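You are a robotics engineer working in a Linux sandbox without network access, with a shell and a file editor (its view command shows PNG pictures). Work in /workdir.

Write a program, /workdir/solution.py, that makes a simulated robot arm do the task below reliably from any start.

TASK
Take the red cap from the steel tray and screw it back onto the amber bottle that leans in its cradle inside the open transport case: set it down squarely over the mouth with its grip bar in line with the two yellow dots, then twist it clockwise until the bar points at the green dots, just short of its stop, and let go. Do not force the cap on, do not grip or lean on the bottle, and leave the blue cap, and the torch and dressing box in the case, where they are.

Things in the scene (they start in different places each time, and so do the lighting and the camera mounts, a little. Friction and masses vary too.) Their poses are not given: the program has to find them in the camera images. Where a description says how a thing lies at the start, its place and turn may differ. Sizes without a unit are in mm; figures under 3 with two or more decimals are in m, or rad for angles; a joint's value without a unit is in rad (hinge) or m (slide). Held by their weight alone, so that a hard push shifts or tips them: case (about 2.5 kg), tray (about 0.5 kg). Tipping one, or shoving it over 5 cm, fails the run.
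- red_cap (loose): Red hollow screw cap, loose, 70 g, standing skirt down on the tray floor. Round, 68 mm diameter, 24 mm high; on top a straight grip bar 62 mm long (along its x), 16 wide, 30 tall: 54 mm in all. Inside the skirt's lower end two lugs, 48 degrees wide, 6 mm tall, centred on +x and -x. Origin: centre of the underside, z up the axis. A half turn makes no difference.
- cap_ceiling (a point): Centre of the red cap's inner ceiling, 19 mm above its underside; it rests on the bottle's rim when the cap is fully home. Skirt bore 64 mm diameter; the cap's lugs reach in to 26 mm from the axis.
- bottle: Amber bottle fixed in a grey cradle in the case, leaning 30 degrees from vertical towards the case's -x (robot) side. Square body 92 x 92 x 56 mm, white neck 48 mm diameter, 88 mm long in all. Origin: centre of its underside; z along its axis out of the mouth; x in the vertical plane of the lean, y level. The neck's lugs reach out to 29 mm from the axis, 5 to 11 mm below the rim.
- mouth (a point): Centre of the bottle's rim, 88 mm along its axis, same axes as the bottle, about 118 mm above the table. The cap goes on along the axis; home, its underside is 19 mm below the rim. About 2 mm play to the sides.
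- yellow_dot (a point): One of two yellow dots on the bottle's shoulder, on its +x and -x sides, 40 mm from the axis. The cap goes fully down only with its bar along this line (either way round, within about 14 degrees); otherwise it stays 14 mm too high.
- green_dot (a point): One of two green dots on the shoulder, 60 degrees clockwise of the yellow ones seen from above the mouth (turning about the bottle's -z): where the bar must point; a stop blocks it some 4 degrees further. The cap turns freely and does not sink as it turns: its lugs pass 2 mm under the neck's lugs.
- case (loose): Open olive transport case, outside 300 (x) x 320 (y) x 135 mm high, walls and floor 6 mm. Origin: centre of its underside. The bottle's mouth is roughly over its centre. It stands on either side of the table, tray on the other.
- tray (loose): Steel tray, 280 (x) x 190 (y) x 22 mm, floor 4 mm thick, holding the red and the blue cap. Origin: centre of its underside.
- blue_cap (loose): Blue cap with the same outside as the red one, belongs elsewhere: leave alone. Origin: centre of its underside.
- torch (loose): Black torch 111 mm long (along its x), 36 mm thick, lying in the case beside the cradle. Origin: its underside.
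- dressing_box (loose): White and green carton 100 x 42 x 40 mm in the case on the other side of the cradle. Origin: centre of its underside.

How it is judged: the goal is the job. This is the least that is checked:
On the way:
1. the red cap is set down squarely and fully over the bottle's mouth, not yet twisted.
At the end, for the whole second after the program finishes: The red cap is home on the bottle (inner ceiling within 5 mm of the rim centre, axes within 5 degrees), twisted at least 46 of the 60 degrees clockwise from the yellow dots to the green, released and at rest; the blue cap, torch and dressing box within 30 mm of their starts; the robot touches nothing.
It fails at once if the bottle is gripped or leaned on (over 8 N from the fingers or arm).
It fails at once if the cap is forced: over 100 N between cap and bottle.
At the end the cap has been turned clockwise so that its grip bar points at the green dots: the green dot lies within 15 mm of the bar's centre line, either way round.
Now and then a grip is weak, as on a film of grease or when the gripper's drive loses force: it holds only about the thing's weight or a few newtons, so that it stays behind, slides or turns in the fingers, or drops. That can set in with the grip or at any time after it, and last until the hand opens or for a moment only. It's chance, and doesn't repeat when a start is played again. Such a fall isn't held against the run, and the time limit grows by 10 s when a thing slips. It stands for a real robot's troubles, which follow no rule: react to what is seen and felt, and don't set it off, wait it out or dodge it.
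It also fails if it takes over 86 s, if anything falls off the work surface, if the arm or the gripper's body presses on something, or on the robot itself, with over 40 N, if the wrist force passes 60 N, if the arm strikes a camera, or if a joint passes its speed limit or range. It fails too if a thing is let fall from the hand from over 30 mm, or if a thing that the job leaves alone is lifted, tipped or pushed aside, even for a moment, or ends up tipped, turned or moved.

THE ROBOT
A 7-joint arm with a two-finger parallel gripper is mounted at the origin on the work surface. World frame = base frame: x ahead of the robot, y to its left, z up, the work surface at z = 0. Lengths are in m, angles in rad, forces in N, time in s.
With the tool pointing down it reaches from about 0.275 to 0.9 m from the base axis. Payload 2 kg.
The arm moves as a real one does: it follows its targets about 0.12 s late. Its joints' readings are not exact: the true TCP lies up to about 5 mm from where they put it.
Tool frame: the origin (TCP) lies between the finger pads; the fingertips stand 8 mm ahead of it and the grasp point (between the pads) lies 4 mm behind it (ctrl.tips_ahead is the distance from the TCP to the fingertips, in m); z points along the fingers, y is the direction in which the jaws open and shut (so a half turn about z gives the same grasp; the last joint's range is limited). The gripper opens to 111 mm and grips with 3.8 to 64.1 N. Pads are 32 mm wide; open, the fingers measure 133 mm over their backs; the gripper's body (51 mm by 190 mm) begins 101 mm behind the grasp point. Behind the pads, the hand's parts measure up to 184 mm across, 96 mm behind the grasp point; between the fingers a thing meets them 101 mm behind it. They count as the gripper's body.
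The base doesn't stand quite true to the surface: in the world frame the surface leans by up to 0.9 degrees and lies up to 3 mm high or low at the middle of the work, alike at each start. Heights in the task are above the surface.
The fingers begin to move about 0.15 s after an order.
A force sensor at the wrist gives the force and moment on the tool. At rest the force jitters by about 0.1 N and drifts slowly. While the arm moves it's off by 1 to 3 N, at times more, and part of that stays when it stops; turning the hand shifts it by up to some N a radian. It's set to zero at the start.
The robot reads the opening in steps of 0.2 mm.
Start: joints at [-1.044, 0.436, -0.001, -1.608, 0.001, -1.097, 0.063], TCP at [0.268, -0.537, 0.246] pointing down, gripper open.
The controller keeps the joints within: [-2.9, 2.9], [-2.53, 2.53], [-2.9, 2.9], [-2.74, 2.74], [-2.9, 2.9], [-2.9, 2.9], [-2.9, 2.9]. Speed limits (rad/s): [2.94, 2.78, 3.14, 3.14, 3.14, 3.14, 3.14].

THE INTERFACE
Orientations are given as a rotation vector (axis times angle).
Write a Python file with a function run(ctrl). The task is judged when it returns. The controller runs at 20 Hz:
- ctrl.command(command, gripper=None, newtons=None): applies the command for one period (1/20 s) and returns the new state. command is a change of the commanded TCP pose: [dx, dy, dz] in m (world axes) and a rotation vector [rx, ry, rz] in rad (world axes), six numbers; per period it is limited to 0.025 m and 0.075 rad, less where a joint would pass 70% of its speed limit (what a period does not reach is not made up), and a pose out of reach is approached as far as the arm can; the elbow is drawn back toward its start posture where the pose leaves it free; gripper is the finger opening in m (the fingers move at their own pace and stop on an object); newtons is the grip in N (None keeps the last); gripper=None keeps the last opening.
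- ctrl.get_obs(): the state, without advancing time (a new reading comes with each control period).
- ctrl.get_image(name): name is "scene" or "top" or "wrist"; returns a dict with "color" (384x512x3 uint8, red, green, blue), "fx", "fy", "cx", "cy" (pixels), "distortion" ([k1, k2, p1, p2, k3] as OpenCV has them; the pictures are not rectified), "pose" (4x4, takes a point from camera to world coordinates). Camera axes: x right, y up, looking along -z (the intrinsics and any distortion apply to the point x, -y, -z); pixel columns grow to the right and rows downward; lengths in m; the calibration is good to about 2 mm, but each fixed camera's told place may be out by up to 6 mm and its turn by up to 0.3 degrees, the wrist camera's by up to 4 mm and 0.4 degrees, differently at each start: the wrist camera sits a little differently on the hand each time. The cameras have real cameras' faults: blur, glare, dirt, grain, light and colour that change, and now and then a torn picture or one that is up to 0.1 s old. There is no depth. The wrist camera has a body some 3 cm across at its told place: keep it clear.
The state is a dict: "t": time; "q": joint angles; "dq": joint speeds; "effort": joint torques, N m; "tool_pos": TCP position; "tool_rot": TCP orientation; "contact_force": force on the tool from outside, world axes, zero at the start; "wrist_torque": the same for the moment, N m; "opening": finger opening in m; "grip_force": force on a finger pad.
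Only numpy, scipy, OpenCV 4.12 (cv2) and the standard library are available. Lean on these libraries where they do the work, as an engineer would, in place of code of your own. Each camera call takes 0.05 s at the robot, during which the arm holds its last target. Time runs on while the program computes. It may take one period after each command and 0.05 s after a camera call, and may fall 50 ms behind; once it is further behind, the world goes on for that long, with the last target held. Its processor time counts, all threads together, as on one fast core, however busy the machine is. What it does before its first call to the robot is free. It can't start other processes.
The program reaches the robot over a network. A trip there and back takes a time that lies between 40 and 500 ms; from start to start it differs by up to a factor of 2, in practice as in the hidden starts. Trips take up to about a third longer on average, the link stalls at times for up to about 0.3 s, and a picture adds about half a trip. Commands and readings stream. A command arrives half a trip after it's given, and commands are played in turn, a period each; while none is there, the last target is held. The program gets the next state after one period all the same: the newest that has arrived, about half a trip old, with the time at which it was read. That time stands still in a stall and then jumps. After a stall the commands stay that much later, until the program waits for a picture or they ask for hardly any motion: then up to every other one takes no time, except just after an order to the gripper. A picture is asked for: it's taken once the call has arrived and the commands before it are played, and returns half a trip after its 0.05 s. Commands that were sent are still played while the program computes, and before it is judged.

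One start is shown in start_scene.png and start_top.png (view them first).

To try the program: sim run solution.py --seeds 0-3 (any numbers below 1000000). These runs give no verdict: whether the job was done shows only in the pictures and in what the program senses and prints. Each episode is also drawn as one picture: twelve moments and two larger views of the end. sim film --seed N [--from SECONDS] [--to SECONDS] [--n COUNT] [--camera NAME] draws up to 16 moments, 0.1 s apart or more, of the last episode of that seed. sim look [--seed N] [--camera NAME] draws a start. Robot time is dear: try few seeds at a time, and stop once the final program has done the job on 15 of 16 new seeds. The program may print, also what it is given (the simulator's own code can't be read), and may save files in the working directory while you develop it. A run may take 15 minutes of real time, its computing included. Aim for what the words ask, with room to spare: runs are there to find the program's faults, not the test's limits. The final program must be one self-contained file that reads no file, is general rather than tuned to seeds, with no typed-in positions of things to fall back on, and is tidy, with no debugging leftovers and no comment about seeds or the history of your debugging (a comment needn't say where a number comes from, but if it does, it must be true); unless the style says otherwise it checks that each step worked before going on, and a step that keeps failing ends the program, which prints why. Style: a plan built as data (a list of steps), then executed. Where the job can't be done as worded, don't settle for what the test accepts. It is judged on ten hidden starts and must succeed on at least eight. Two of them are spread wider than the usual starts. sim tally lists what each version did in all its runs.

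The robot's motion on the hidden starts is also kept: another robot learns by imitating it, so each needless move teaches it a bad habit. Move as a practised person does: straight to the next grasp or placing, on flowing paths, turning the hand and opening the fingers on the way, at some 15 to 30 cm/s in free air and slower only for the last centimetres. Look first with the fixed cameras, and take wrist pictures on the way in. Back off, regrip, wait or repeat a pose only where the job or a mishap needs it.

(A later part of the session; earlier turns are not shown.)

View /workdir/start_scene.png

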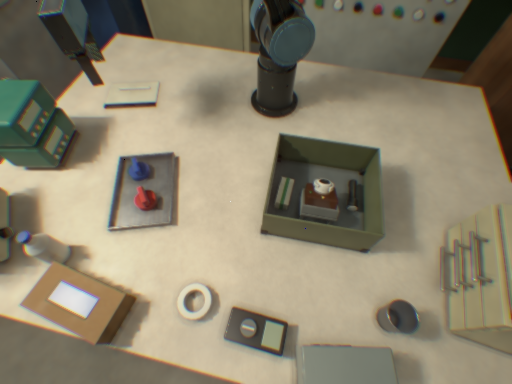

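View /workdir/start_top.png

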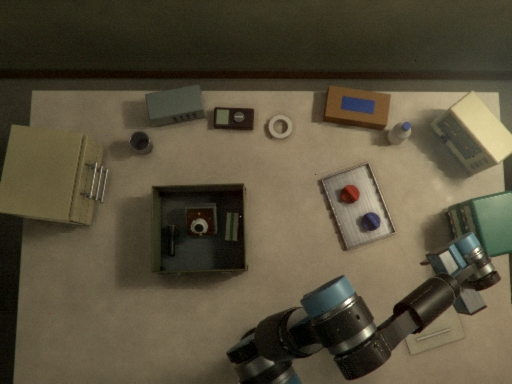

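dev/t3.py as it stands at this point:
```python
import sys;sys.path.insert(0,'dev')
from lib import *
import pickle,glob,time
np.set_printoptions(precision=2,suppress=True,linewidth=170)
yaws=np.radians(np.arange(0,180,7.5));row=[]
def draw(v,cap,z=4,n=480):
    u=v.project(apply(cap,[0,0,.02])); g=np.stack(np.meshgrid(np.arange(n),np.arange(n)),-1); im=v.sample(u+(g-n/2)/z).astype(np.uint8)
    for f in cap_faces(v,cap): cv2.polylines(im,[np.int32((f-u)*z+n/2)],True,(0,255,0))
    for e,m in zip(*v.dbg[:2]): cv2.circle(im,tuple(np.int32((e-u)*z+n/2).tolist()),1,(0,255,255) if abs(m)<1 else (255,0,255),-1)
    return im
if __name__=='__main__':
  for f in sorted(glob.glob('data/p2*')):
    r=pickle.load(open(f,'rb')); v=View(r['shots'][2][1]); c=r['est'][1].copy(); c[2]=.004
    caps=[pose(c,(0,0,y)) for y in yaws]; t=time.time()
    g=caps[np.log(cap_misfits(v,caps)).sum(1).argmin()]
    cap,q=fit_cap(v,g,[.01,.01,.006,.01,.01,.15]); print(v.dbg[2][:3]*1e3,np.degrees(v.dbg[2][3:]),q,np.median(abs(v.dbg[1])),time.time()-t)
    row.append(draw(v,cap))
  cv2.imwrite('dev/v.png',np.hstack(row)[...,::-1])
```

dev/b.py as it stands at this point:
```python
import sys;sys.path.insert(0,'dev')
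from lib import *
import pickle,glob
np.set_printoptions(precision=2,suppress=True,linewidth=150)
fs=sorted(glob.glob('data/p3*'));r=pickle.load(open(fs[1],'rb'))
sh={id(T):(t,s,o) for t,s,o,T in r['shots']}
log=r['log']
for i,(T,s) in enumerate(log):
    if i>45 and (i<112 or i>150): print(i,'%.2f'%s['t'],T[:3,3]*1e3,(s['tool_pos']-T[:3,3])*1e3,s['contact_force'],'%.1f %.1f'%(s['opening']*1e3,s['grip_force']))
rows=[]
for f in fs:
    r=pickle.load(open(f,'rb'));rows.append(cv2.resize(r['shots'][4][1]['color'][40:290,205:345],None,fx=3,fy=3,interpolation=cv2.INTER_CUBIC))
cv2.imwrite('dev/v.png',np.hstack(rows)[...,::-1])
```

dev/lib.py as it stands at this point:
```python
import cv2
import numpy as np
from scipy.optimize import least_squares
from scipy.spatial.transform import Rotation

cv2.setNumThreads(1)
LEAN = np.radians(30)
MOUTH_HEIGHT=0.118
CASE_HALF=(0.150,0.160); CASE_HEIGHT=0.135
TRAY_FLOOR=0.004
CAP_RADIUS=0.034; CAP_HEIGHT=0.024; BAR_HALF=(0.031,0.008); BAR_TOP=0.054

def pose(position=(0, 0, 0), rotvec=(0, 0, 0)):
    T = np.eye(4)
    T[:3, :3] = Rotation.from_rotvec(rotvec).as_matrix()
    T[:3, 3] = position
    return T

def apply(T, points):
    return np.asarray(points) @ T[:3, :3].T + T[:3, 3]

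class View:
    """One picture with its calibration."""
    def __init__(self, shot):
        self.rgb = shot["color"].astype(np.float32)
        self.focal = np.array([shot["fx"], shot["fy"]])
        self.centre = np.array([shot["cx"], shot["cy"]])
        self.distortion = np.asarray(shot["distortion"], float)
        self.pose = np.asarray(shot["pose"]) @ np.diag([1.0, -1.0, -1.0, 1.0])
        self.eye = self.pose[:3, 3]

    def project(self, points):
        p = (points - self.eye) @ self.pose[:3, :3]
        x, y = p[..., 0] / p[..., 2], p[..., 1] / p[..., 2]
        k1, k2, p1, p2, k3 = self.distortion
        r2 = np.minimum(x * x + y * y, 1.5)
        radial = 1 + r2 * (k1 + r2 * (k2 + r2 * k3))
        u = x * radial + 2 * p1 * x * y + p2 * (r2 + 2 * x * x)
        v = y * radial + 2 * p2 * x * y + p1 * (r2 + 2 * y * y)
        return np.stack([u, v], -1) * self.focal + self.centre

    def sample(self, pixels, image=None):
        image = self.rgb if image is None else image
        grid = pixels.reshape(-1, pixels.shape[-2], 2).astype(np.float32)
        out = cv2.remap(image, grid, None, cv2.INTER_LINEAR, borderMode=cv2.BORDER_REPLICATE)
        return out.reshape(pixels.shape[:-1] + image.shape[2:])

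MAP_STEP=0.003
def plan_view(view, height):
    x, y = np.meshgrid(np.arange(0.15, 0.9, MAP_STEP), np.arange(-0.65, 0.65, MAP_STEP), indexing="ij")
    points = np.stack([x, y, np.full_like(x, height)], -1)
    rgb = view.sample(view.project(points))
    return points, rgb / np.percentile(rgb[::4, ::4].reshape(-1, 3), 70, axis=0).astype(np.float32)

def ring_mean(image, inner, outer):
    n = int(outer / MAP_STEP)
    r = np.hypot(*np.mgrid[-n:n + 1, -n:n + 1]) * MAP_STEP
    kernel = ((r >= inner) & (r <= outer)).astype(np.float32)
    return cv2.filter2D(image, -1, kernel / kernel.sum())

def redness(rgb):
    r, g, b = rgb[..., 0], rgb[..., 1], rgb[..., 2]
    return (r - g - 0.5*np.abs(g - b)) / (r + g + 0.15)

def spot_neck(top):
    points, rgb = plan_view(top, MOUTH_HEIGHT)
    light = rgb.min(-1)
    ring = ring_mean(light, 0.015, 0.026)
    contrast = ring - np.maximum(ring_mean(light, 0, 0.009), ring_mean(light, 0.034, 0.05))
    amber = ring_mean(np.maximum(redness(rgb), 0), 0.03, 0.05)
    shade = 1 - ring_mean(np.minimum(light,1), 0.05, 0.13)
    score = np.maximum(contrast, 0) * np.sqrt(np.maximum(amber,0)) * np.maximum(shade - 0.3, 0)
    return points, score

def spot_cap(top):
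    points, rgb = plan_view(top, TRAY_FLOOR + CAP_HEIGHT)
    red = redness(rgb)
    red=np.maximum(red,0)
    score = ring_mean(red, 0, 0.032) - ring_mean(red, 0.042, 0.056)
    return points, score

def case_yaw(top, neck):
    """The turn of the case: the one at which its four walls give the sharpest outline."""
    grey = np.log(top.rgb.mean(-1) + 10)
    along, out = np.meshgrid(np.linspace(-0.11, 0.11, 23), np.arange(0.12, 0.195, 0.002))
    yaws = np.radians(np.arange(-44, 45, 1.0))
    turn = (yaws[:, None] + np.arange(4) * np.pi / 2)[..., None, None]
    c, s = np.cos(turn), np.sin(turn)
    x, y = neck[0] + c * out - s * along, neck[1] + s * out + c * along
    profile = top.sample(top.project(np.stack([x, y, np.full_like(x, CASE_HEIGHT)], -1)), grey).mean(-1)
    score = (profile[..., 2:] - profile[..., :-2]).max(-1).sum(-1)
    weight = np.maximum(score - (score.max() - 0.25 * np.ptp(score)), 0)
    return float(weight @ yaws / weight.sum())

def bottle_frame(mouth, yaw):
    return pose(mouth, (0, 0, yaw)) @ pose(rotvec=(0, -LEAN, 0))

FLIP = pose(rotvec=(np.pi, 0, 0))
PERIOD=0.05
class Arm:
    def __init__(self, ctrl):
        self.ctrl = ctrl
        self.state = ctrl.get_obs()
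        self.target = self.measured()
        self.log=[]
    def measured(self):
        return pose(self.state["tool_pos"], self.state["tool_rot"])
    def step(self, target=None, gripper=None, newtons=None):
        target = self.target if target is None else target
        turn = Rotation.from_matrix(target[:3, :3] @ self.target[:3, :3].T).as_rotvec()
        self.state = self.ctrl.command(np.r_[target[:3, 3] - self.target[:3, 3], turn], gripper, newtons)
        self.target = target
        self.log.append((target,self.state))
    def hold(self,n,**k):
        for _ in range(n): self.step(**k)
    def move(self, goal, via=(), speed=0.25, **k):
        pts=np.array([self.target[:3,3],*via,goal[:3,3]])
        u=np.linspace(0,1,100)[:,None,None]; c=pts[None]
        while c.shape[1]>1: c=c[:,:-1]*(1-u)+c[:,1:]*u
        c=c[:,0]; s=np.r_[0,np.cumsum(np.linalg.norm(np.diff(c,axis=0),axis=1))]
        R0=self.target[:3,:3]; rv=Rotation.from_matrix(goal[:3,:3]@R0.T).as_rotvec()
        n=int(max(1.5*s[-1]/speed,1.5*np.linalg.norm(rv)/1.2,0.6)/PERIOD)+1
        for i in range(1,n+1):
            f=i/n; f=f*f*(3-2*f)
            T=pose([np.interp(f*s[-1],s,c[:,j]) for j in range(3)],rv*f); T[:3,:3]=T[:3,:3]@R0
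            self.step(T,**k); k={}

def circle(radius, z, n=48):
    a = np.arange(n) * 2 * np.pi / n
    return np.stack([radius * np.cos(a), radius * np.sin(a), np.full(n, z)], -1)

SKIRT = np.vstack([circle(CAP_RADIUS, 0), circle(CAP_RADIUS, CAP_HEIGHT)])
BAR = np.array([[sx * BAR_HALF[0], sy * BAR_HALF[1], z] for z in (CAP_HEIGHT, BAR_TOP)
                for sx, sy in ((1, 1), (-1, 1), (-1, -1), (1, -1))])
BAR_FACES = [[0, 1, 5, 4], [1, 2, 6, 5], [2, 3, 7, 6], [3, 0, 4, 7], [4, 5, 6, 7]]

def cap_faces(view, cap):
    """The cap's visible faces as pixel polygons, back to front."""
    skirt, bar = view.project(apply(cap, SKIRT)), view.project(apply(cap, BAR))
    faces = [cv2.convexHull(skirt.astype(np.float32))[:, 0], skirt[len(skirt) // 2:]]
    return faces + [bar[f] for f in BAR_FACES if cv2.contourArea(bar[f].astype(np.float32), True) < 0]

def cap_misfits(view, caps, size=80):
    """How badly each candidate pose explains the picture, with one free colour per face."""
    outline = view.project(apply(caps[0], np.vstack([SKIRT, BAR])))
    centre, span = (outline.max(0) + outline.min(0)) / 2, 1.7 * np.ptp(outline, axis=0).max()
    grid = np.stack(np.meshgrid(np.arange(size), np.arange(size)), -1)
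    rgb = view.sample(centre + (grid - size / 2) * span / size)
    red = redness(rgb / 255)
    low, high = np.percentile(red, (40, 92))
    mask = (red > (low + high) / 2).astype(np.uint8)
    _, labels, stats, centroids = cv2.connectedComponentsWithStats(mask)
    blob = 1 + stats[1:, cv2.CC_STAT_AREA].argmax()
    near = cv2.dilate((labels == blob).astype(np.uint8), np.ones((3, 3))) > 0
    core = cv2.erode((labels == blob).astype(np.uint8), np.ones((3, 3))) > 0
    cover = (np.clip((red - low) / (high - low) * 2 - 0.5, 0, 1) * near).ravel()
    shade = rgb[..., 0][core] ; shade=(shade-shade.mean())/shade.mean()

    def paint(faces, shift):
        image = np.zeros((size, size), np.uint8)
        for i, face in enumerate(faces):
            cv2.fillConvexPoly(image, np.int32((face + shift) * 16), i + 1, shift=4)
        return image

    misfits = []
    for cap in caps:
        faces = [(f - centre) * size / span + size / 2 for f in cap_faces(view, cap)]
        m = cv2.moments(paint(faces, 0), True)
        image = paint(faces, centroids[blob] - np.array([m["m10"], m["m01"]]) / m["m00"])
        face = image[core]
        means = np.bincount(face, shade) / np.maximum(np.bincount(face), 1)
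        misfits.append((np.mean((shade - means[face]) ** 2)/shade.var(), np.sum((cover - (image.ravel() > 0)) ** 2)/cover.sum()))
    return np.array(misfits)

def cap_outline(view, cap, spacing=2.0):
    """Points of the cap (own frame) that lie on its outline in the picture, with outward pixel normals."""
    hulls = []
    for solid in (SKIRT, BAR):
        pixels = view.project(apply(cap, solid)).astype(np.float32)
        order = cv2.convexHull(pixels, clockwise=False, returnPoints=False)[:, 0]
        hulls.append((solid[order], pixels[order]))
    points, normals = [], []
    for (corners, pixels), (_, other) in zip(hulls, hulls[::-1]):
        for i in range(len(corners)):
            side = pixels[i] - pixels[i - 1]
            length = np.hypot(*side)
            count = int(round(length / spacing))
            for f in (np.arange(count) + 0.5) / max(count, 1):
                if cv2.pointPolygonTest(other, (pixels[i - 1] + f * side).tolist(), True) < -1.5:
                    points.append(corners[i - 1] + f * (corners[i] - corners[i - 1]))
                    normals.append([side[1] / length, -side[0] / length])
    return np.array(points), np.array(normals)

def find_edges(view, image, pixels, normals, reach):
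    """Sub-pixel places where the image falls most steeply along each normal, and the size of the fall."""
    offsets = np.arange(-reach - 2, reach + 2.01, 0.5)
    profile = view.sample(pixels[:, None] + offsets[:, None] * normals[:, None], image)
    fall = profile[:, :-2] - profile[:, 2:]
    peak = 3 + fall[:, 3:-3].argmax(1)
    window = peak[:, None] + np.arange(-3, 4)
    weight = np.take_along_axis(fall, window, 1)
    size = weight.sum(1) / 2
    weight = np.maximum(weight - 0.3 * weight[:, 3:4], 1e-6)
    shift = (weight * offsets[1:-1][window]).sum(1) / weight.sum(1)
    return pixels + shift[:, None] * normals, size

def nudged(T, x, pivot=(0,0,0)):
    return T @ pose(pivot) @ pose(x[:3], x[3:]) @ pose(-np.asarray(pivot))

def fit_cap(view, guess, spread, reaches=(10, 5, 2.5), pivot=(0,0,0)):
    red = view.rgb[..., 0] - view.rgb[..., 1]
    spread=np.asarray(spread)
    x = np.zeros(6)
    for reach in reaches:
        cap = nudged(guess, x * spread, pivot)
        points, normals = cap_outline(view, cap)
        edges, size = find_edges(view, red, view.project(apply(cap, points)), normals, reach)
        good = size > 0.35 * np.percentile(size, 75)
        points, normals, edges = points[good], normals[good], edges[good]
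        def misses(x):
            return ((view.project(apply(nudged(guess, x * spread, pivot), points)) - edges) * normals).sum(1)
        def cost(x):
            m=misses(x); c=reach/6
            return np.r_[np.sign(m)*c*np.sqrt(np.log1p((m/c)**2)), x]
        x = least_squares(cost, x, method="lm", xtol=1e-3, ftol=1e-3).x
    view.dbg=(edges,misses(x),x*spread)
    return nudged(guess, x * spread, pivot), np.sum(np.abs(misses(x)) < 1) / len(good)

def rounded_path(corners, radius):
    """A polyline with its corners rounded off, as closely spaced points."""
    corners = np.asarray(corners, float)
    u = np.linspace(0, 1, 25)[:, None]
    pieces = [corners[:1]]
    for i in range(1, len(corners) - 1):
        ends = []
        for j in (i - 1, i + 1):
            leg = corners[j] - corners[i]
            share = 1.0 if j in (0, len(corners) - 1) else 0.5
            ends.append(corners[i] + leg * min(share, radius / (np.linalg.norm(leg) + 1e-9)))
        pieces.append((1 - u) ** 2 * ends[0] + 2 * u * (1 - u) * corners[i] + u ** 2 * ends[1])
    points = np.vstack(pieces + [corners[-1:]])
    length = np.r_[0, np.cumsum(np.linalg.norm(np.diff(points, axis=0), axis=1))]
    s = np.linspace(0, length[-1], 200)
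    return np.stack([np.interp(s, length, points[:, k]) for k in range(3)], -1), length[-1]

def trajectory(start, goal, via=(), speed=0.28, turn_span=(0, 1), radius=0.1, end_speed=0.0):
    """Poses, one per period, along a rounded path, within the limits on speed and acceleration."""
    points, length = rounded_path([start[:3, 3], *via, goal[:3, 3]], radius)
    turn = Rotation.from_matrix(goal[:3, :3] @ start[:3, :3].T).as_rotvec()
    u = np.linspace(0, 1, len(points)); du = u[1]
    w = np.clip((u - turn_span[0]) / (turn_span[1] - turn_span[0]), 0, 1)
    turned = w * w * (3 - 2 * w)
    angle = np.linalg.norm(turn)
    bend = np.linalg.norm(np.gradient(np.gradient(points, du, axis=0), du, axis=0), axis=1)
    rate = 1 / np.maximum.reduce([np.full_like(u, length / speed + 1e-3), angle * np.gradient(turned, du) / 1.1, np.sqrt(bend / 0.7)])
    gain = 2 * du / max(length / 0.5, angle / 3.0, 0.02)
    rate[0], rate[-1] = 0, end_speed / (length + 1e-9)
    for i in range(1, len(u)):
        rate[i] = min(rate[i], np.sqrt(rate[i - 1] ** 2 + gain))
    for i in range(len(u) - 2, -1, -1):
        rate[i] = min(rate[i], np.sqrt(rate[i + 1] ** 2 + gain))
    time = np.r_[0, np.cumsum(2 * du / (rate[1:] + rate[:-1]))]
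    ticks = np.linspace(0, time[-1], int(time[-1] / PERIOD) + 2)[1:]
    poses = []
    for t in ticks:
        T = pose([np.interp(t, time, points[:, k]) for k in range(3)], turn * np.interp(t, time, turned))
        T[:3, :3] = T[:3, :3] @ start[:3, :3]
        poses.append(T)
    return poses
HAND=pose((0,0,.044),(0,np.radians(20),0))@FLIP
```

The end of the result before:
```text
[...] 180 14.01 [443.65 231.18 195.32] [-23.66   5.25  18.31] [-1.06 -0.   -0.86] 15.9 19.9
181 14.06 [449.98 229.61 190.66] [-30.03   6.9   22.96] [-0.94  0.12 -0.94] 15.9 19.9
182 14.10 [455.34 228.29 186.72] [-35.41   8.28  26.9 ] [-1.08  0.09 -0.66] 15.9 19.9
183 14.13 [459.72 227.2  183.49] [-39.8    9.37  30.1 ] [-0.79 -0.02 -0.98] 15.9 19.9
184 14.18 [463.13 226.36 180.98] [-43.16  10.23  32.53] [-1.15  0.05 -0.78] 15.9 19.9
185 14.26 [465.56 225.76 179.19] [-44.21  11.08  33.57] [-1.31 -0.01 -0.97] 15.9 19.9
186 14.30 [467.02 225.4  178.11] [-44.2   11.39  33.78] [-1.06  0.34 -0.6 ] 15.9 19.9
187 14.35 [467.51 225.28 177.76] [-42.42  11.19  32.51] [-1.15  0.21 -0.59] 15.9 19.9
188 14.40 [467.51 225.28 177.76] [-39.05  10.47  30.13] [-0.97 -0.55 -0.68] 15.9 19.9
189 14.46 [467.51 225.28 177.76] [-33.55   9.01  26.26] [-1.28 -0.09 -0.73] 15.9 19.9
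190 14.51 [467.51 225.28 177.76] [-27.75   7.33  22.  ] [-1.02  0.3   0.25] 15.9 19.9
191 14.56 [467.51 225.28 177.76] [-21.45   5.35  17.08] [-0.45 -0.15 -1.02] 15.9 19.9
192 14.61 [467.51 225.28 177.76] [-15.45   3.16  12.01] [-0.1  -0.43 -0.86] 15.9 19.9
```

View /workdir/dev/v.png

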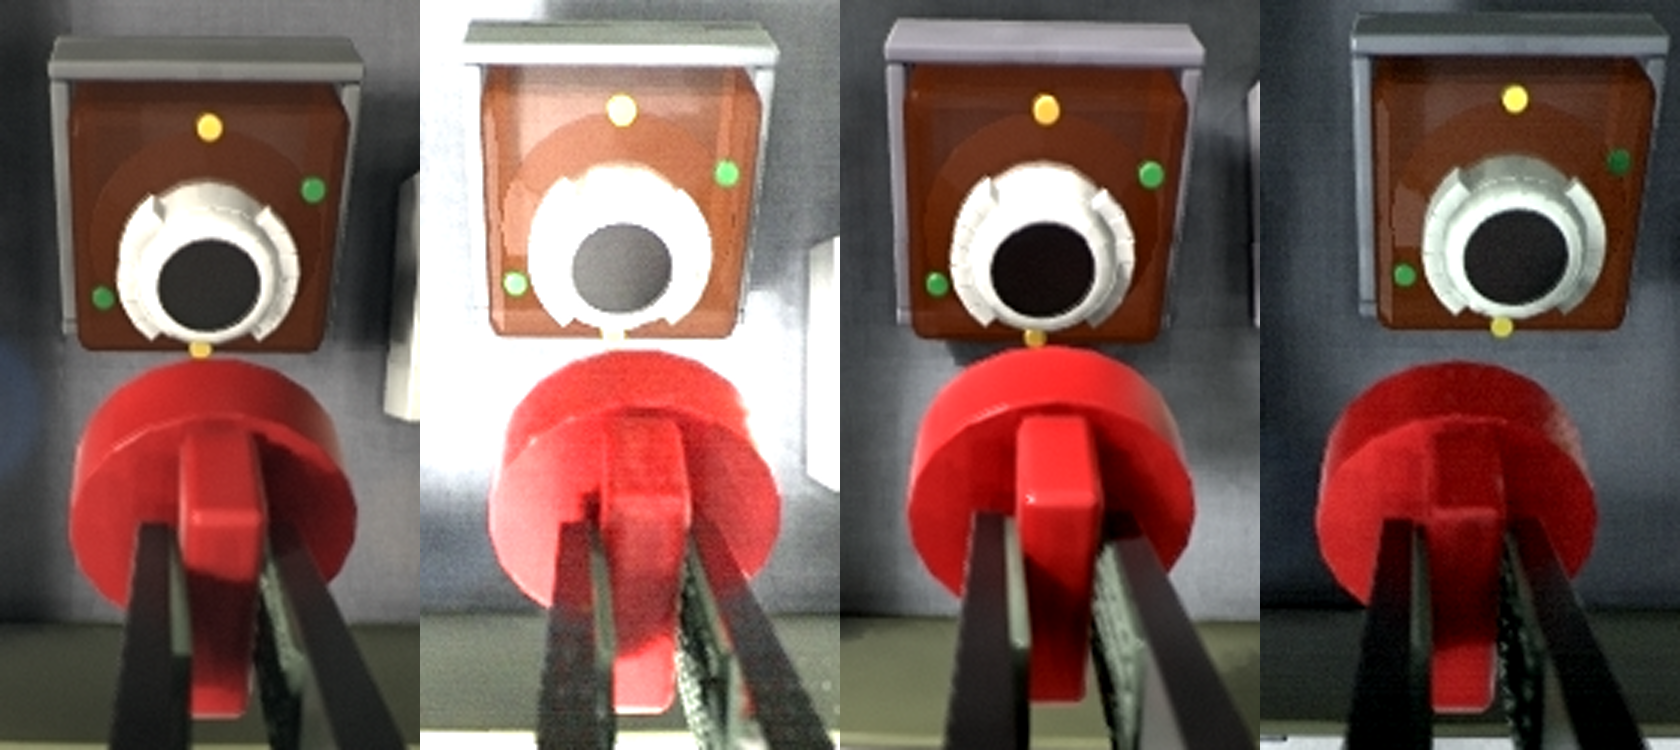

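```bash
cd /workdir; cat >> dev/lib.py <<'E'

BORE_RADIUS=0.016; SHOULDER=-0.031
DOTS=np.array([[0.04*np.cos(a),0.04*np.sin(a),SHOULDER] for a in np.radians([0,-60,120])])
def patch(view, frame, centre, half, step, image=None):
    """A square of the plane z = centre[2] of a frame, seen square-on: its points and their colours."""
    g = np.arange(-half, half + step / 2, step)
    x, y = np.meshgrid(g, g, indexing="ij")
    points = np.stack([x, y, np.zeros_like(x)], -1) + centre
    return points, view.sample(view.project(apply(frame, points)), image)

def ring(image, inner, outer, step):
    n = int(outer / step)
    r = np.hypot(*np.mgrid[-n:n + 1, -n:n + 1]) * step
    kernel = ((r >= inner) & (r <= outer)).astype(np.float32)
    return cv2.filter2D(image, -1, kernel / kernel.sum())

def find_dot(view, bottle, dot, reach):
    step=0.0005
    points, rgb = patch(view, bottle, dot, reach+0.007, step)
    green = rgb[..., 1]; tint = rgb[...,1]-0.5*(rgb[...,0]+rgb[...,2])
    score = ring(tint, 0, 0.003, step) - ring(tint, 0.0048, 0.0065, step)
    score[np.linalg.norm(points - dot, axis=-1) > reach] = -1e3
    centre = points.reshape(-1, 3)[score.argmax()]
    spokes = circle(1, 0, 20)
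    for _ in range(2):
        pixels = view.project(apply(bottle, centre + 0.004 * spokes))
        normals = pixels - pixels.mean(0); normals /= np.linalg.norm(normals, axis=1)[:, None]
        edges, size = find_edges(view, view.rgb[..., 1], pixels, normals, 1.5)
        mid=pixels.mean(0)
        r=((edges-pixels)*normals).sum(1); A=np.c_[normals,np.ones(20)]; w=np.ones(20)
        for _ in range(4):
            x=np.linalg.lstsq(A*w[:,None],r*w,rcond=None)[0]; w=1/np.sqrt(1+((A@x-r)/0.2)**2)
        J=(view.project(apply(bottle,centre+np.eye(3)[:2]*1e-3))-view.project(apply(bottle,centre))).T
        centre=centre+np.r_[np.linalg.solve(J,x[:2])*1e-3,0]
    return view.project(apply(bottle,centre)), score.max(), x[2], np.median(abs(A@x-r))

def fit_bottle(view, guess):
    step = 0.001
    points, light = patch(view, guess, np.zeros(3), 0.055, step, view.rgb.min(-1))
    score = ring(light, 0.018, 0.023, step) - ring(light, 0, 0.014, step)
    score[np.linalg.norm(points, axis=-1) > 0.033] = -1e3
    guess = guess @ pose(points.reshape(-1, 3)[score.argmax()])
    rim = circle(BORE_RADIUS, 0)
    pixels = view.project(apply(guess, rim))
    normals = pixels.mean(0) - pixels; normals /= np.linalg.norm(normals, axis=1)[:, None]
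    edges, size = find_edges(view, view.rgb.mean(-1), pixels, normals, 3)
    dots=[find_dot(view,guess,d,0.006) for d in DOTS]
    return guess,rim,normals,edges,dots
E
cat > dev/t4.py <<'E'
import sys;sys.path.insert(0,'dev')
from lib import *
import pickle,glob,time
np.set_printoptions(precision=2,suppress=True,linewidth=170)
for f in sorted(glob.glob('data/p[23]*')):
    r=pickle.load(open(f,'rb'))
    for t,s,o,T in r['shots']:
        if t=='b1' or (t=='b2' and 'p2' in f):
            v=View(s); g,rim,nr,ed,dots=fit_bottle(v,bottle_frame(r['est'][0],r['est'][2]))
            D=np.array([d[0] for d in dots])
            def cost(x):
                B=nudged(g,x[:6]*1e-3)
                a=((v.project(apply(B,rim*(1+x[6]/16)))-ed)*nr).sum(1)
                b=(v.project(apply(B,DOTS+[0,0,x[7]*1e-3]))-D).ravel()
                return np.r_[a/.3,b/.12,x[3:5]/15]
            x=least_squares(cost,np.zeros(8)).x; B=nudged(g,x[:6]*1e-3)
            print(f[5:11],t,B[:3,3]*1e3,np.degrees(x[3:6]*1e-3),'bore,dz',x[6:],cost(x)[48:54]*.12,cost(x)[:48].std().round(2)*.3,np.array([d[1:] for d in dots]).T.ravel())
E
python3 dev/t4.py
```

```text
p2_474 b1 [459.22  93.41 121.48] [ 0.05 -0.   -0.6 ] bore,dz [-0.28 -2.57] [ 0.01 -0.07 -0.03  0.04  0.03  0.02] 0.084 [48.66 56.06 48.1  -0.06 -0.03 -0.13  0.06  0.05  0.06]
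p2_474 b2 [460.52  93.04 117.41] [-0.58  0.31 -0.06] bore,dz [-0.1  -1.38] [-0.07  0.1   0.08 -0.05 -0.04 -0.06] 0.108 [65.5  66.53 44.79 -0.04  0.06 -0.83  0.08  0.13  0.3 ]
p2_501 b1 [492.82 218.25 120.09] [ 0.69 -0.89 -0.48] bore,dz [-1.02  1.34] [-0.   -0.08 -0.03  0.06  0.03  0.02] 0.22799999999999998 [14.55 63.45 16.67  0.75  0.04  0.17  0.35  0.07  0.15]
p2_501 b2 [493.73 217.13 117.71] [-0.73 -0.65  0.58] bore,dz [-0.43  0.94] [ 0.2   0.08 -0.12 -0.15 -0.1   0.07] 0.201 [23.06 90.03 20.81  0.95  0.14 -0.89  0.19  0.36  0.44]
p2_537 b1 [ 535.79 -185.72  121.72] [-0.21 -0.5   0.24] bore,dz [-0.04  0.5 ] [-0.11 -0.06  0.04  0.1   0.05 -0.03] 0.087 [52.71 46.82 56.96 -0.03 -0.2  -0.3   0.06  0.13  0.08]
p2_537 b2 [ 537.11 -184.94  121.25] [-0.23 -0.67  0.26] bore,dz [0.04 0.99] [-0.08 -0.12 -0.01  0.14  0.06  0.  ] 0.075 [61.89 49.22 71.1   0.    0.1  -0.28  0.08  0.18  0.09]
p3_474 b1 [461.31  90.67 119.84] [-0.12 -0.64 -0.61] bore,dz [-0.08 -0.09] [ 0.06 -0.04 -0.04 -0.01  0.04  0.05] 0.144 [56.04 62.87 52.49 -0.01 -0.02 -0.09  0.09  0.09  0.17]
p3_501 b1 [494.67 215.53 121.  ] [ 0.56 -1.64 -0.52] bore,dz [-0.59  1.54] [ 0.2   0.03 -0.09 -0.13  0.    0.09] 0.153 [20.86 93.75 32.21  0.88 -0.16  0.12  0.18  0.09  0.12]
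p3_504 b1 [ 498.14 -252.73  125.6 ] [-0.62 -0.41 -0.78] bore,dz [-0.12 -0.17] [-0.12 -0.08 -0.    0.13  0.   -0.04] 0.159 [48.61 77.71 67.07  0.31  0.14  0.04  0.19  0.14  0.13]
p3_537 b1 [ 538.04 -185.69  122.92] [-0.14 -1.17  0.41] bore,dz [0.08 1.17] [-0.21 -0.19  0.02  0.26  0.08 -0.04] 0.105 [64.28 45.35 61.83 -0.05 -0.14 -0.2   0.06  0.19  0.08]
```

```bash
cd /workdir; sed -i 's/    red = view.rgb\[..., 0\] - view.rgb\[..., 1\]/    red = view.red/' dev/lib.py; cat > dev/t5.py <<'E'
import sys;sys.path.insert(0,'dev')
from t3 import *
chs={'R-G':lambda c:c[...,0]-c[...,1],'R-1.5G':lambda c:c[...,0]-1.5*c[...,1],'R-2G':lambda c:c[...,0]-2*c[...,1],'ratio':lambda c:(c[...,0]-c[...,1])/(c[...,0]+c[...,1]+40)}
rows=[]
for f in sorted(glob.glob('data/p3*')):
    r=pickle.load(open(f,'rb'));row=[]
    for name,ch in chs.items():
      out=[]
      for t,s,o,T in r['shots'][3:]:
        v=View(s); v.red=ch(v.rgb); M=s['pose']@np.linalg.inv(np.array([[0,.9641,.2656,.08415],[1,0,0,-.01305],[0,.2656,-.9641,-.1884],[0,0,0,1]]))
        cap,q=fit_cap(v,M@np.linalg.inv(HAND),[.006,.003,.006,.008,.1,.008])
        out+=[t,v.dbg[2][:3]*1e3,np.degrees(v.dbg[2][4]).round(1),'%.2f %.2f|'%(q,np.median(abs(v.dbg[1])))]
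        if name=='R-1.5G' and t!='grasp': row.append(draw(v,cap,3,420))
      print('%7s'%name,*out)
    rows.append(np.vstack(row));print()
cv2.imwrite('dev/v.png',np.hstack(rows)[...,::-1])
E
python3 dev/t5.py
```

View /workdir/dev/v.png

```text
    R-G grasp [-4.23 -1.38 -3.84] -0.6 0.60 0.37| b1 [-3.07 -1.19 -2.55] -0.7 0.65 0.24| b2 [-3.85 -1.08 -3.5 ] -0.6 0.63 0.33|
 R-1.5G grasp [-4.87 -1.39 -4.84] 0.5 0.50 0.35| b1 [-3.89 -1.5  -3.22] 0.8 0.66 0.25| b2 [-5.53 -1.68 -4.35] 3.1 0.62 0.26|
   R-2G grasp [-4.07 -1.51 -4.22] -0.5 0.51 0.50| b1 [-3.99 -1.57 -3.43] 0.7 0.63 0.26| b2 [-5.54 -1.7  -4.45] 2.9 0.59 0.29|
  ratio grasp [-4.47 -1.54 -4.36] -0.4 0.69 0.38| b1 [-4.38 -1.34 -3.97] 0.5 0.67 0.35| b2 [-4.56 -1.18 -4.45] -1.1 0.52 0.44|

    R-G grasp [-1.79 -2.13 -3.59] 1.4 0.67 0.31| b1 [-3.33 -1.6  -2.36] 9.5 0.53 0.59| b2 [-3.56 -2.2  -4.45] 4.7 0.62 0.39|
 R-1.5G grasp [-1.86 -2.12 -3.71] 1.4 0.62 0.32| b1 [-2.87 -2.45 -4.62] 3.0 0.51 0.37| b2 [-1.83 -2.14 -3.36] 0.5 0.51 0.31|
   R-2G grasp [-1.78 -2.11 -3.63] 1.4 0.59 0.32| b1 [-2.66 -2.4  -4.69] 2.1 0.52 0.34| b2 [-1.55 -2.09 -3.14] 0.0 0.47 0.31|
  ratio grasp [-1.82 -2.09 -3.88] 0.4 0.63 0.36| b1 [-2.07 -2.   -2.87] 2.8 0.47 0.58| b2 [-3.41 -2.38 -4.85] 2.6 0.52 0.38|

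    R-G grasp [-2.31 -1.34 -5.25] 1.3 0.70 0.33| b1 [-1.21 -0.72 -4.37] 1.1 0.67 0.26| b2 [-1.39 -0.82 -4.75] -1.2 0.59 0.41|
 R-1.5G grasp [-2.01 -1.32 -5.24] 0.8 0.61 0.27| b1 [-2.96 -0.75 -5.58] 4.3 0.65 0.46| b2 [-2.85 -1.09 -5.56] 1.9 0.55 0.36|
   R-2G grasp [-1.99 -1.37 -5.35] 0.7 0.59 0.26| b1 [-3.4  -0.82 -5.85] 4.6 0.59 0.57| b2 [-2.99 -1.11 -5.69] 2.1 0.54 0.35|
  ratio grasp [-2.25 -1.4  -5.56] 1.0 0.59 0.29| b1 [-1.73 -0.87 -4.98] 4.5 0.55 0.46| b2 [-3.68 -1.02 -7.  ] 1.4 0.50 0.54|

    R-G grasp [-7.08  2.02 -8.17] -1.1 0.40 0.22| b1 [-6.21  2.38 -6.63] -0.9 0.70 0.26| b2 [-6.71  2.42 -7.36] -0.7 0.71 0.29|
 R-1.5G grasp [-5.63  2.14 -6.92] -3.4 0.61 0.17| b1 [-8.85  1.93 -9.38] 2.6 0.63 0.37| b2 [-8.63  1.97 -8.9 ] 2.7 0.61 0.44|
   R-2G grasp [-5.57  2.15 -6.72] -3.2 0.58 0.17| b1 [-8.78  1.78 -9.81] 1.5 0.62 0.31| b2 [-8.79  1.84 -9.4 ] 2.3 0.58 0.47|
  ratio grasp [-7.33  2.07 -8.68] -2.9 0.57 0.29| b1 [-4.49  3.3  -3.99] -2.2 0.64 0.48| b2 [-5.79  2.94 -5.41] -1.1 0.53 0.56|
```

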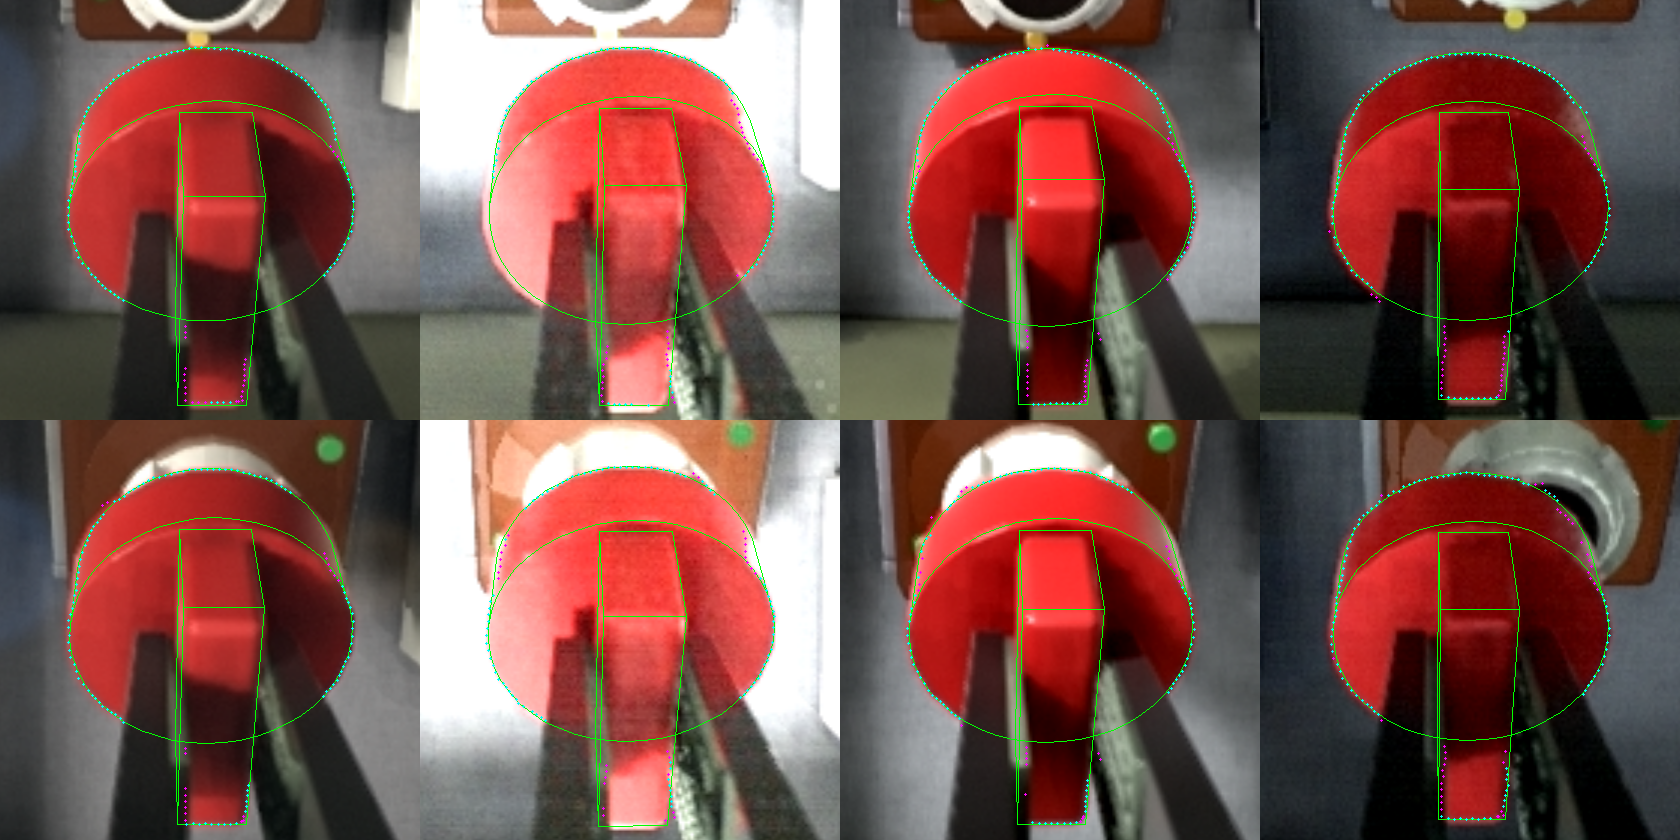

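```bash
cd /workdir; cat > dev/b.py <<'E'
import sys;sys.path.insert(0,'dev')
from lib import *
import pickle,glob
fs=sorted(glob.glob('data/p3*'))
rows=[]
for f in (fs[0],fs[2]):
    r=pickle.load(open(f,'rb'));rows.append(cv2.resize(r['shots'][4][1]['color'][150:285,220:332],None,fx=7,fy=7,interpolation=cv2.INTER_CUBIC))
cv2.imwrite('dev/v.png',np.hstack(rows)[...,::-1])
im=r['shots'][4][1]['color'];print(im[205:215,222:233].mean(0).round().T); print(im[205:215,316:327].mean(0).round().T)
E
python3 dev/b.py
```

View /workdir/dev/v.png

```text
[[ 92.  98. 111. 127. 146. 176. 184. 185. 188. 189. 188.]
 [ 96. 101. 111. 116. 110. 102.  68.  41.  30.  27.  26.]
 [ 97. 102. 112. 118. 112. 103.  69.  41.  29.  26.  24.]]
[[137. 143. 147. 148. 144. 135. 126. 170. 178. 165. 160.]
 [ 15.  17.  18.  19.  21.  29.  48. 125. 160. 161. 163.]
 [ 10.  12.  15.  16.  20.  30.  51. 129. 164. 166. 167.]]
```

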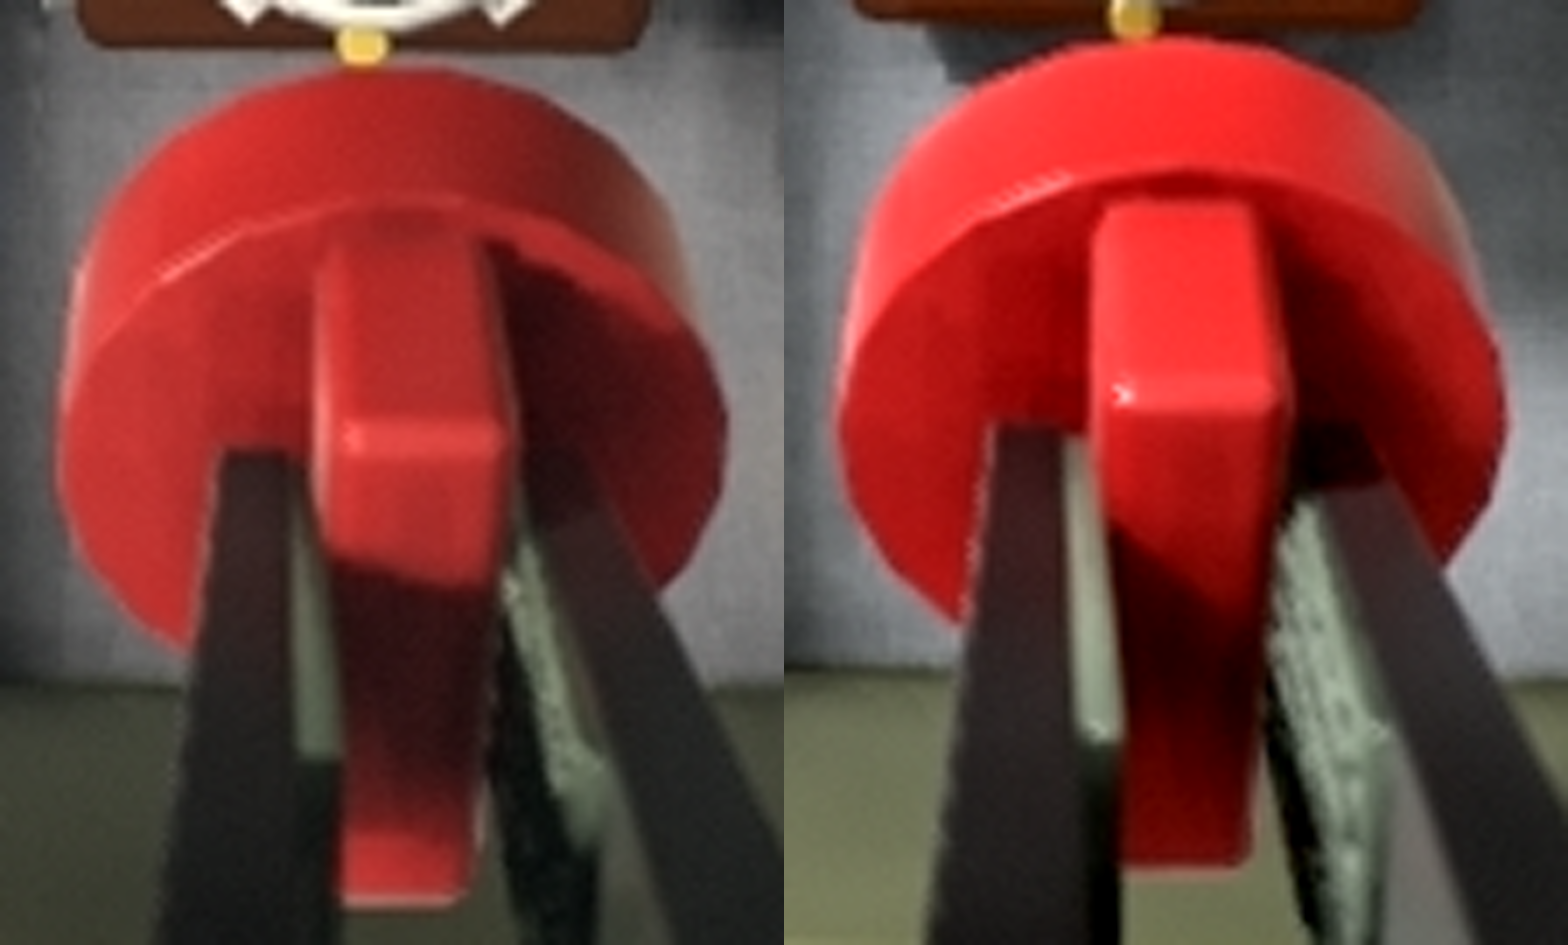

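```bash
cd /workdir; cat >> dev/lib.py <<'E'

BAR[:,:2]-=np.sign(BAR[:,:2])*0.0007; BAR[4:,2]-=0.0007
def find_edges2(view, image, pixels, normals, reach):
    offsets = np.arange(-reach - 2, reach + 2.01, 0.5)
    profile = view.sample(pixels[:, None] + offsets[:, None] * normals[:, None], image)
    fall = np.linalg.norm(profile[:, :-2] - profile[:, 2:],axis=-1)
    peak = 3 + fall[:, 3:-3].argmax(1)
    window = peak[:, None] + np.arange(-3, 4)
    weight = np.take_along_axis(fall, window, 1)
    weight = np.maximum(weight - 0.3 * weight[:, 3:4], 1e-6)
    shift = (weight * offsets[1:-1][window]).sum(1) / weight.sum(1)
    return pixels + shift[:, None] * normals
MODE=dict(full=True,graze=0.3,gamma=1)
def fit_cap(view, guess, spread, reaches=(10, 5, 2, 1.5), pivot=(0,0,0)):
    red = view.rgb[..., 0] - view.rgb[..., 1]
    spread=np.asarray(spread)
    x = np.zeros(6)
    for reach in reaches:
        cap = nudged(guess, x * spread, pivot)
        points, normals = cap_outline(view, cap)
        sight=apply(np.linalg.inv(cap),view.eye)-points; sight/=np.linalg.norm(sight,axis=1)[:,None]
        facing=(sight[:,:2]*points[:,:2]).sum(1)/CAP_RADIUS
        keep=(points[:,2]>CAP_HEIGHT-1e-6)|(facing>MODE['graze'])
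        keep&=~((points[:,2]>CAP_HEIGHT+1e-6)&(np.abs(points[:,1])>0.005)&(np.abs(np.abs(points[:,0])-0.0303)>-1))
        points,normals=points[keep],normals[keep]
        pixels=view.project(apply(cap, points))
        edges, size = find_edges(view, red, pixels, normals, reach)
        if reach<=2 and MODE['full']: edges=find_edges2(view,view.rgb**MODE['gamma'],pixels,normals,reach)
        good = size > 0.3 * np.percentile(size, 75)
        points, normals, edges = points[good], normals[good], edges[good]
        def misses(x):
            return ((view.project(apply(nudged(guess, x * spread, pivot), points)) - edges) * normals).sum(1)
        def cost(x):
            m=misses(x); c=reach/4
            return np.r_[np.sign(m)*np.sqrt(np.log1p((m/c)**2))*max(c,1), x]
        x = least_squares(cost, x, method="lm", xtol=1e-3, ftol=1e-3).x
    view.dbg=(edges,misses(x),x*spread,points)
    return nudged(guess, x * spread, pivot), np.sum(np.abs(misses(x)) < 1) / len(good)
E
cat > dev/t5.py <<'E'
import sys;sys.path.insert(0,'dev')
from t3 import *
rows=[];res=[]
for f in sorted(glob.glob('data/p3*')):
    r=pickle.load(open(f,'rb'));row=[]
    for full,gamma,ps in ((0,1,.012),(1,1,.012),(1,2.2,.012),(1,1,.1)):
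      out=[];MODE.update(full=full,gamma=gamma)
      for t,s,o,T in r['shots'][3:]:
        v=View(s); M=s['pose']@np.linalg.inv(np.array([[0,.9641,.2656,.08415],[1,0,0,-.01305],[0,.2656,-.9641,-.1884],[0,0,0,1]]))
        cap,q=fit_cap(v,M@np.linalg.inv(HAND),[.006,.003,.006,.008,ps,.008])
        out+=[t,v.dbg[2][:3]*1e3,np.degrees(v.dbg[2][4]).round(1),'%.2f %.2f|'%(q,np.median(abs(v.dbg[1])))]
        if (full,gamma,ps)==(1,1,.012):
            res.append(np.c_[v.dbg[3],v.dbg[1]])
            if t!='grasp':row.append(draw(v,cap,3,420))
      print(full,gamma,ps,*out)
    rows.append(np.vstack(row));print()
cv2.imwrite('dev/v.png',np.hstack(rows)[...,::-1])
R=np.vstack(res);a=np.arctan2(R[:,1],R[:,0]);k=(R[:,2]<.0241)&(abs(R[:,3])<1)
for n in range(10,33):
    z=2*np.mean(-R[k,3]*np.exp(1j*n*a[k])); print(n,'%.2f %d'%(abs(z),np.degrees(np.angle(z))),end='; ')
print([np.median(R[m,3]) for m in (R[:,2]<1e-4,abs(R[:,2]-.024)<1e-4,R[:,2]>.05)])
E
python3 dev/t5.py
```

View /workdir/dev/v.png

```text
0 1 0.012 grasp [-3.62 -1.4  -2.78] -0.5 0.73 0.20| b1 [-2.77 -1.18 -1.85] -0.6 0.75 0.11| b2 [-3.17 -1.3  -2.2 ] -0.6 0.72 0.15|
1 1 0.012 grasp [-3.27 -1.46 -2.71] -0.1 0.63 0.19| b1 [-2.62 -1.27 -1.76] -0.7 0.67 0.24| b2 [-2.97 -1.39 -2.33] -0.9 0.69 0.22|
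1 2.2 0.012 grasp [-2.9 -1.4 -2.1] -0.5 0.66 0.19| b1 [-1.82 -1.16 -0.83] -0.4 0.71 0.17| b2 [-2.37 -1.21 -1.4 ] -0.5 0.67 0.17|
1 1 0.1 grasp [-3.17 -1.44 -2.64] -0.3 0.61 0.19| b1 [-1.74 -1.2  -1.26] -2.7 0.69 0.23| b2 [-1.91 -1.27 -1.75] -3.1 0.70 0.16|

0 1 0.012 grasp [-0.38 -2.1  -2.08] -0.6 0.78 0.14| b1 [ 1.07 -0.96  0.92] -0.0 0.70 0.18| b2 [-1.24 -2.1  -3.01] -0.5 0.74 0.17|
1 1 0.012 grasp [-0.37 -2.07 -2.1 ] -0.7 0.77 0.15| b1 [ 0.55 -1.42 -0.12] -0.5 0.77 0.21| b2 [-0.95 -2.12 -2.65] -0.8 0.67 0.20|
1 2.2 0.012 grasp [ 0.11 -2.06 -1.56] -0.6 0.77 0.19| b1 [ 0.82 -1.52  0.16] -0.3 0.76 0.18| b2 [-0.61 -2.09 -2.25] -0.6 0.69 0.27|
1 1 0.1 grasp [-0.09 -2.05 -2.01] -1.4 0.77 0.15| b1 [ 1.01 -1.37  0.18] -1.4 0.78 0.21| b2 [ 0.03 -2.05 -2.03] -2.7 0.68 0.21|

0 1 0.012 grasp [-1.31 -1.18 -4.26] -0.2 0.74 0.06| b1 [-0.26 -0.77 -3.34] -0.3 0.74 0.11| b2 [-1.31 -1.   -4.06] -0.4 0.72 0.14|
1 1 0.012 grasp [-1.02 -1.17 -4.21] -0.5 0.74 0.11| b1 [-0.52 -0.95 -3.7 ] 0.3 0.75 0.14| b2 [-1.25 -1.04 -4.09] -0.7 0.70 0.19|
1 2.2 0.012 grasp [-1.53 -1.19 -4.31] -0.1 0.64 0.41| b1 [-0.33 -0.81 -3.11] -0.1 0.75 0.19| b2 [-0.27 -0.92 -2.89] -0.8 0.65 0.21|
1 1 0.1 grasp [-0.5  -1.13 -4.  ] -1.9 0.74 0.10| b1 [-0.65 -0.96 -3.74] 0.6 0.75 0.13| b2 [-0.34 -0.95 -3.64] -2.7 0.69 0.17|

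0 1 0.012 grasp [-7.44  2.01 -8.06] -0.8 0.64 0.23| b1 [-6.2   2.42 -6.21] -0.2 0.73 0.08| b2 [-5.98  2.45 -6.11] -0.9 0.73 0.16|
1 1 0.012 grasp [-6.66  2.04 -7.13] -0.7 0.62 0.16| b1 [-5.99  2.44 -5.93] -0.4 0.68 0.17| b2 [-5.95  2.4  -6.05] -0.7 0.65 0.32|
1 2.2 0.012 grasp [-6.16  2.07 -6.78] -0.7 0.60 0.21| b1 [-5.27  2.25 -5.47] -0.6 0.71 0.19| b2 [-5.88  2.27 -6.07] -0.4 0.65 0.27|
1 1 0.1 grasp [-5.4   2.16 -6.45] -3.3 0.58 0.16| b1 [-5.5   2.5  -5.65] -1.5 0.72 0.16| b2 [-5.08  2.5  -5.48] -2.5 0.72 0.27|

10 0.00 105; 11 0.02 -94; 12 0.04 -39; 13 0.04 49; 14 0.01 142; 15 0.03 -138; 16 0.02 170; 17 0.02 33; 18 0.03 75; 19 0.02 166; 20 0.03 -3; 21 0.04 69; 22 0.03 125; 23 0.00 20; 24 0.03 -136; 25 0.03 -124; 26 0.01 45; 27 0.01 -154; 28 0.01 -82; 29 0.02 33; 30 0.01 21; 31 0.02 86; 32 0.01 125; [np.float64(0.014354064128695228), np.float64(0.05791887889210829), np.float64(-0.7487256345892018)]
```

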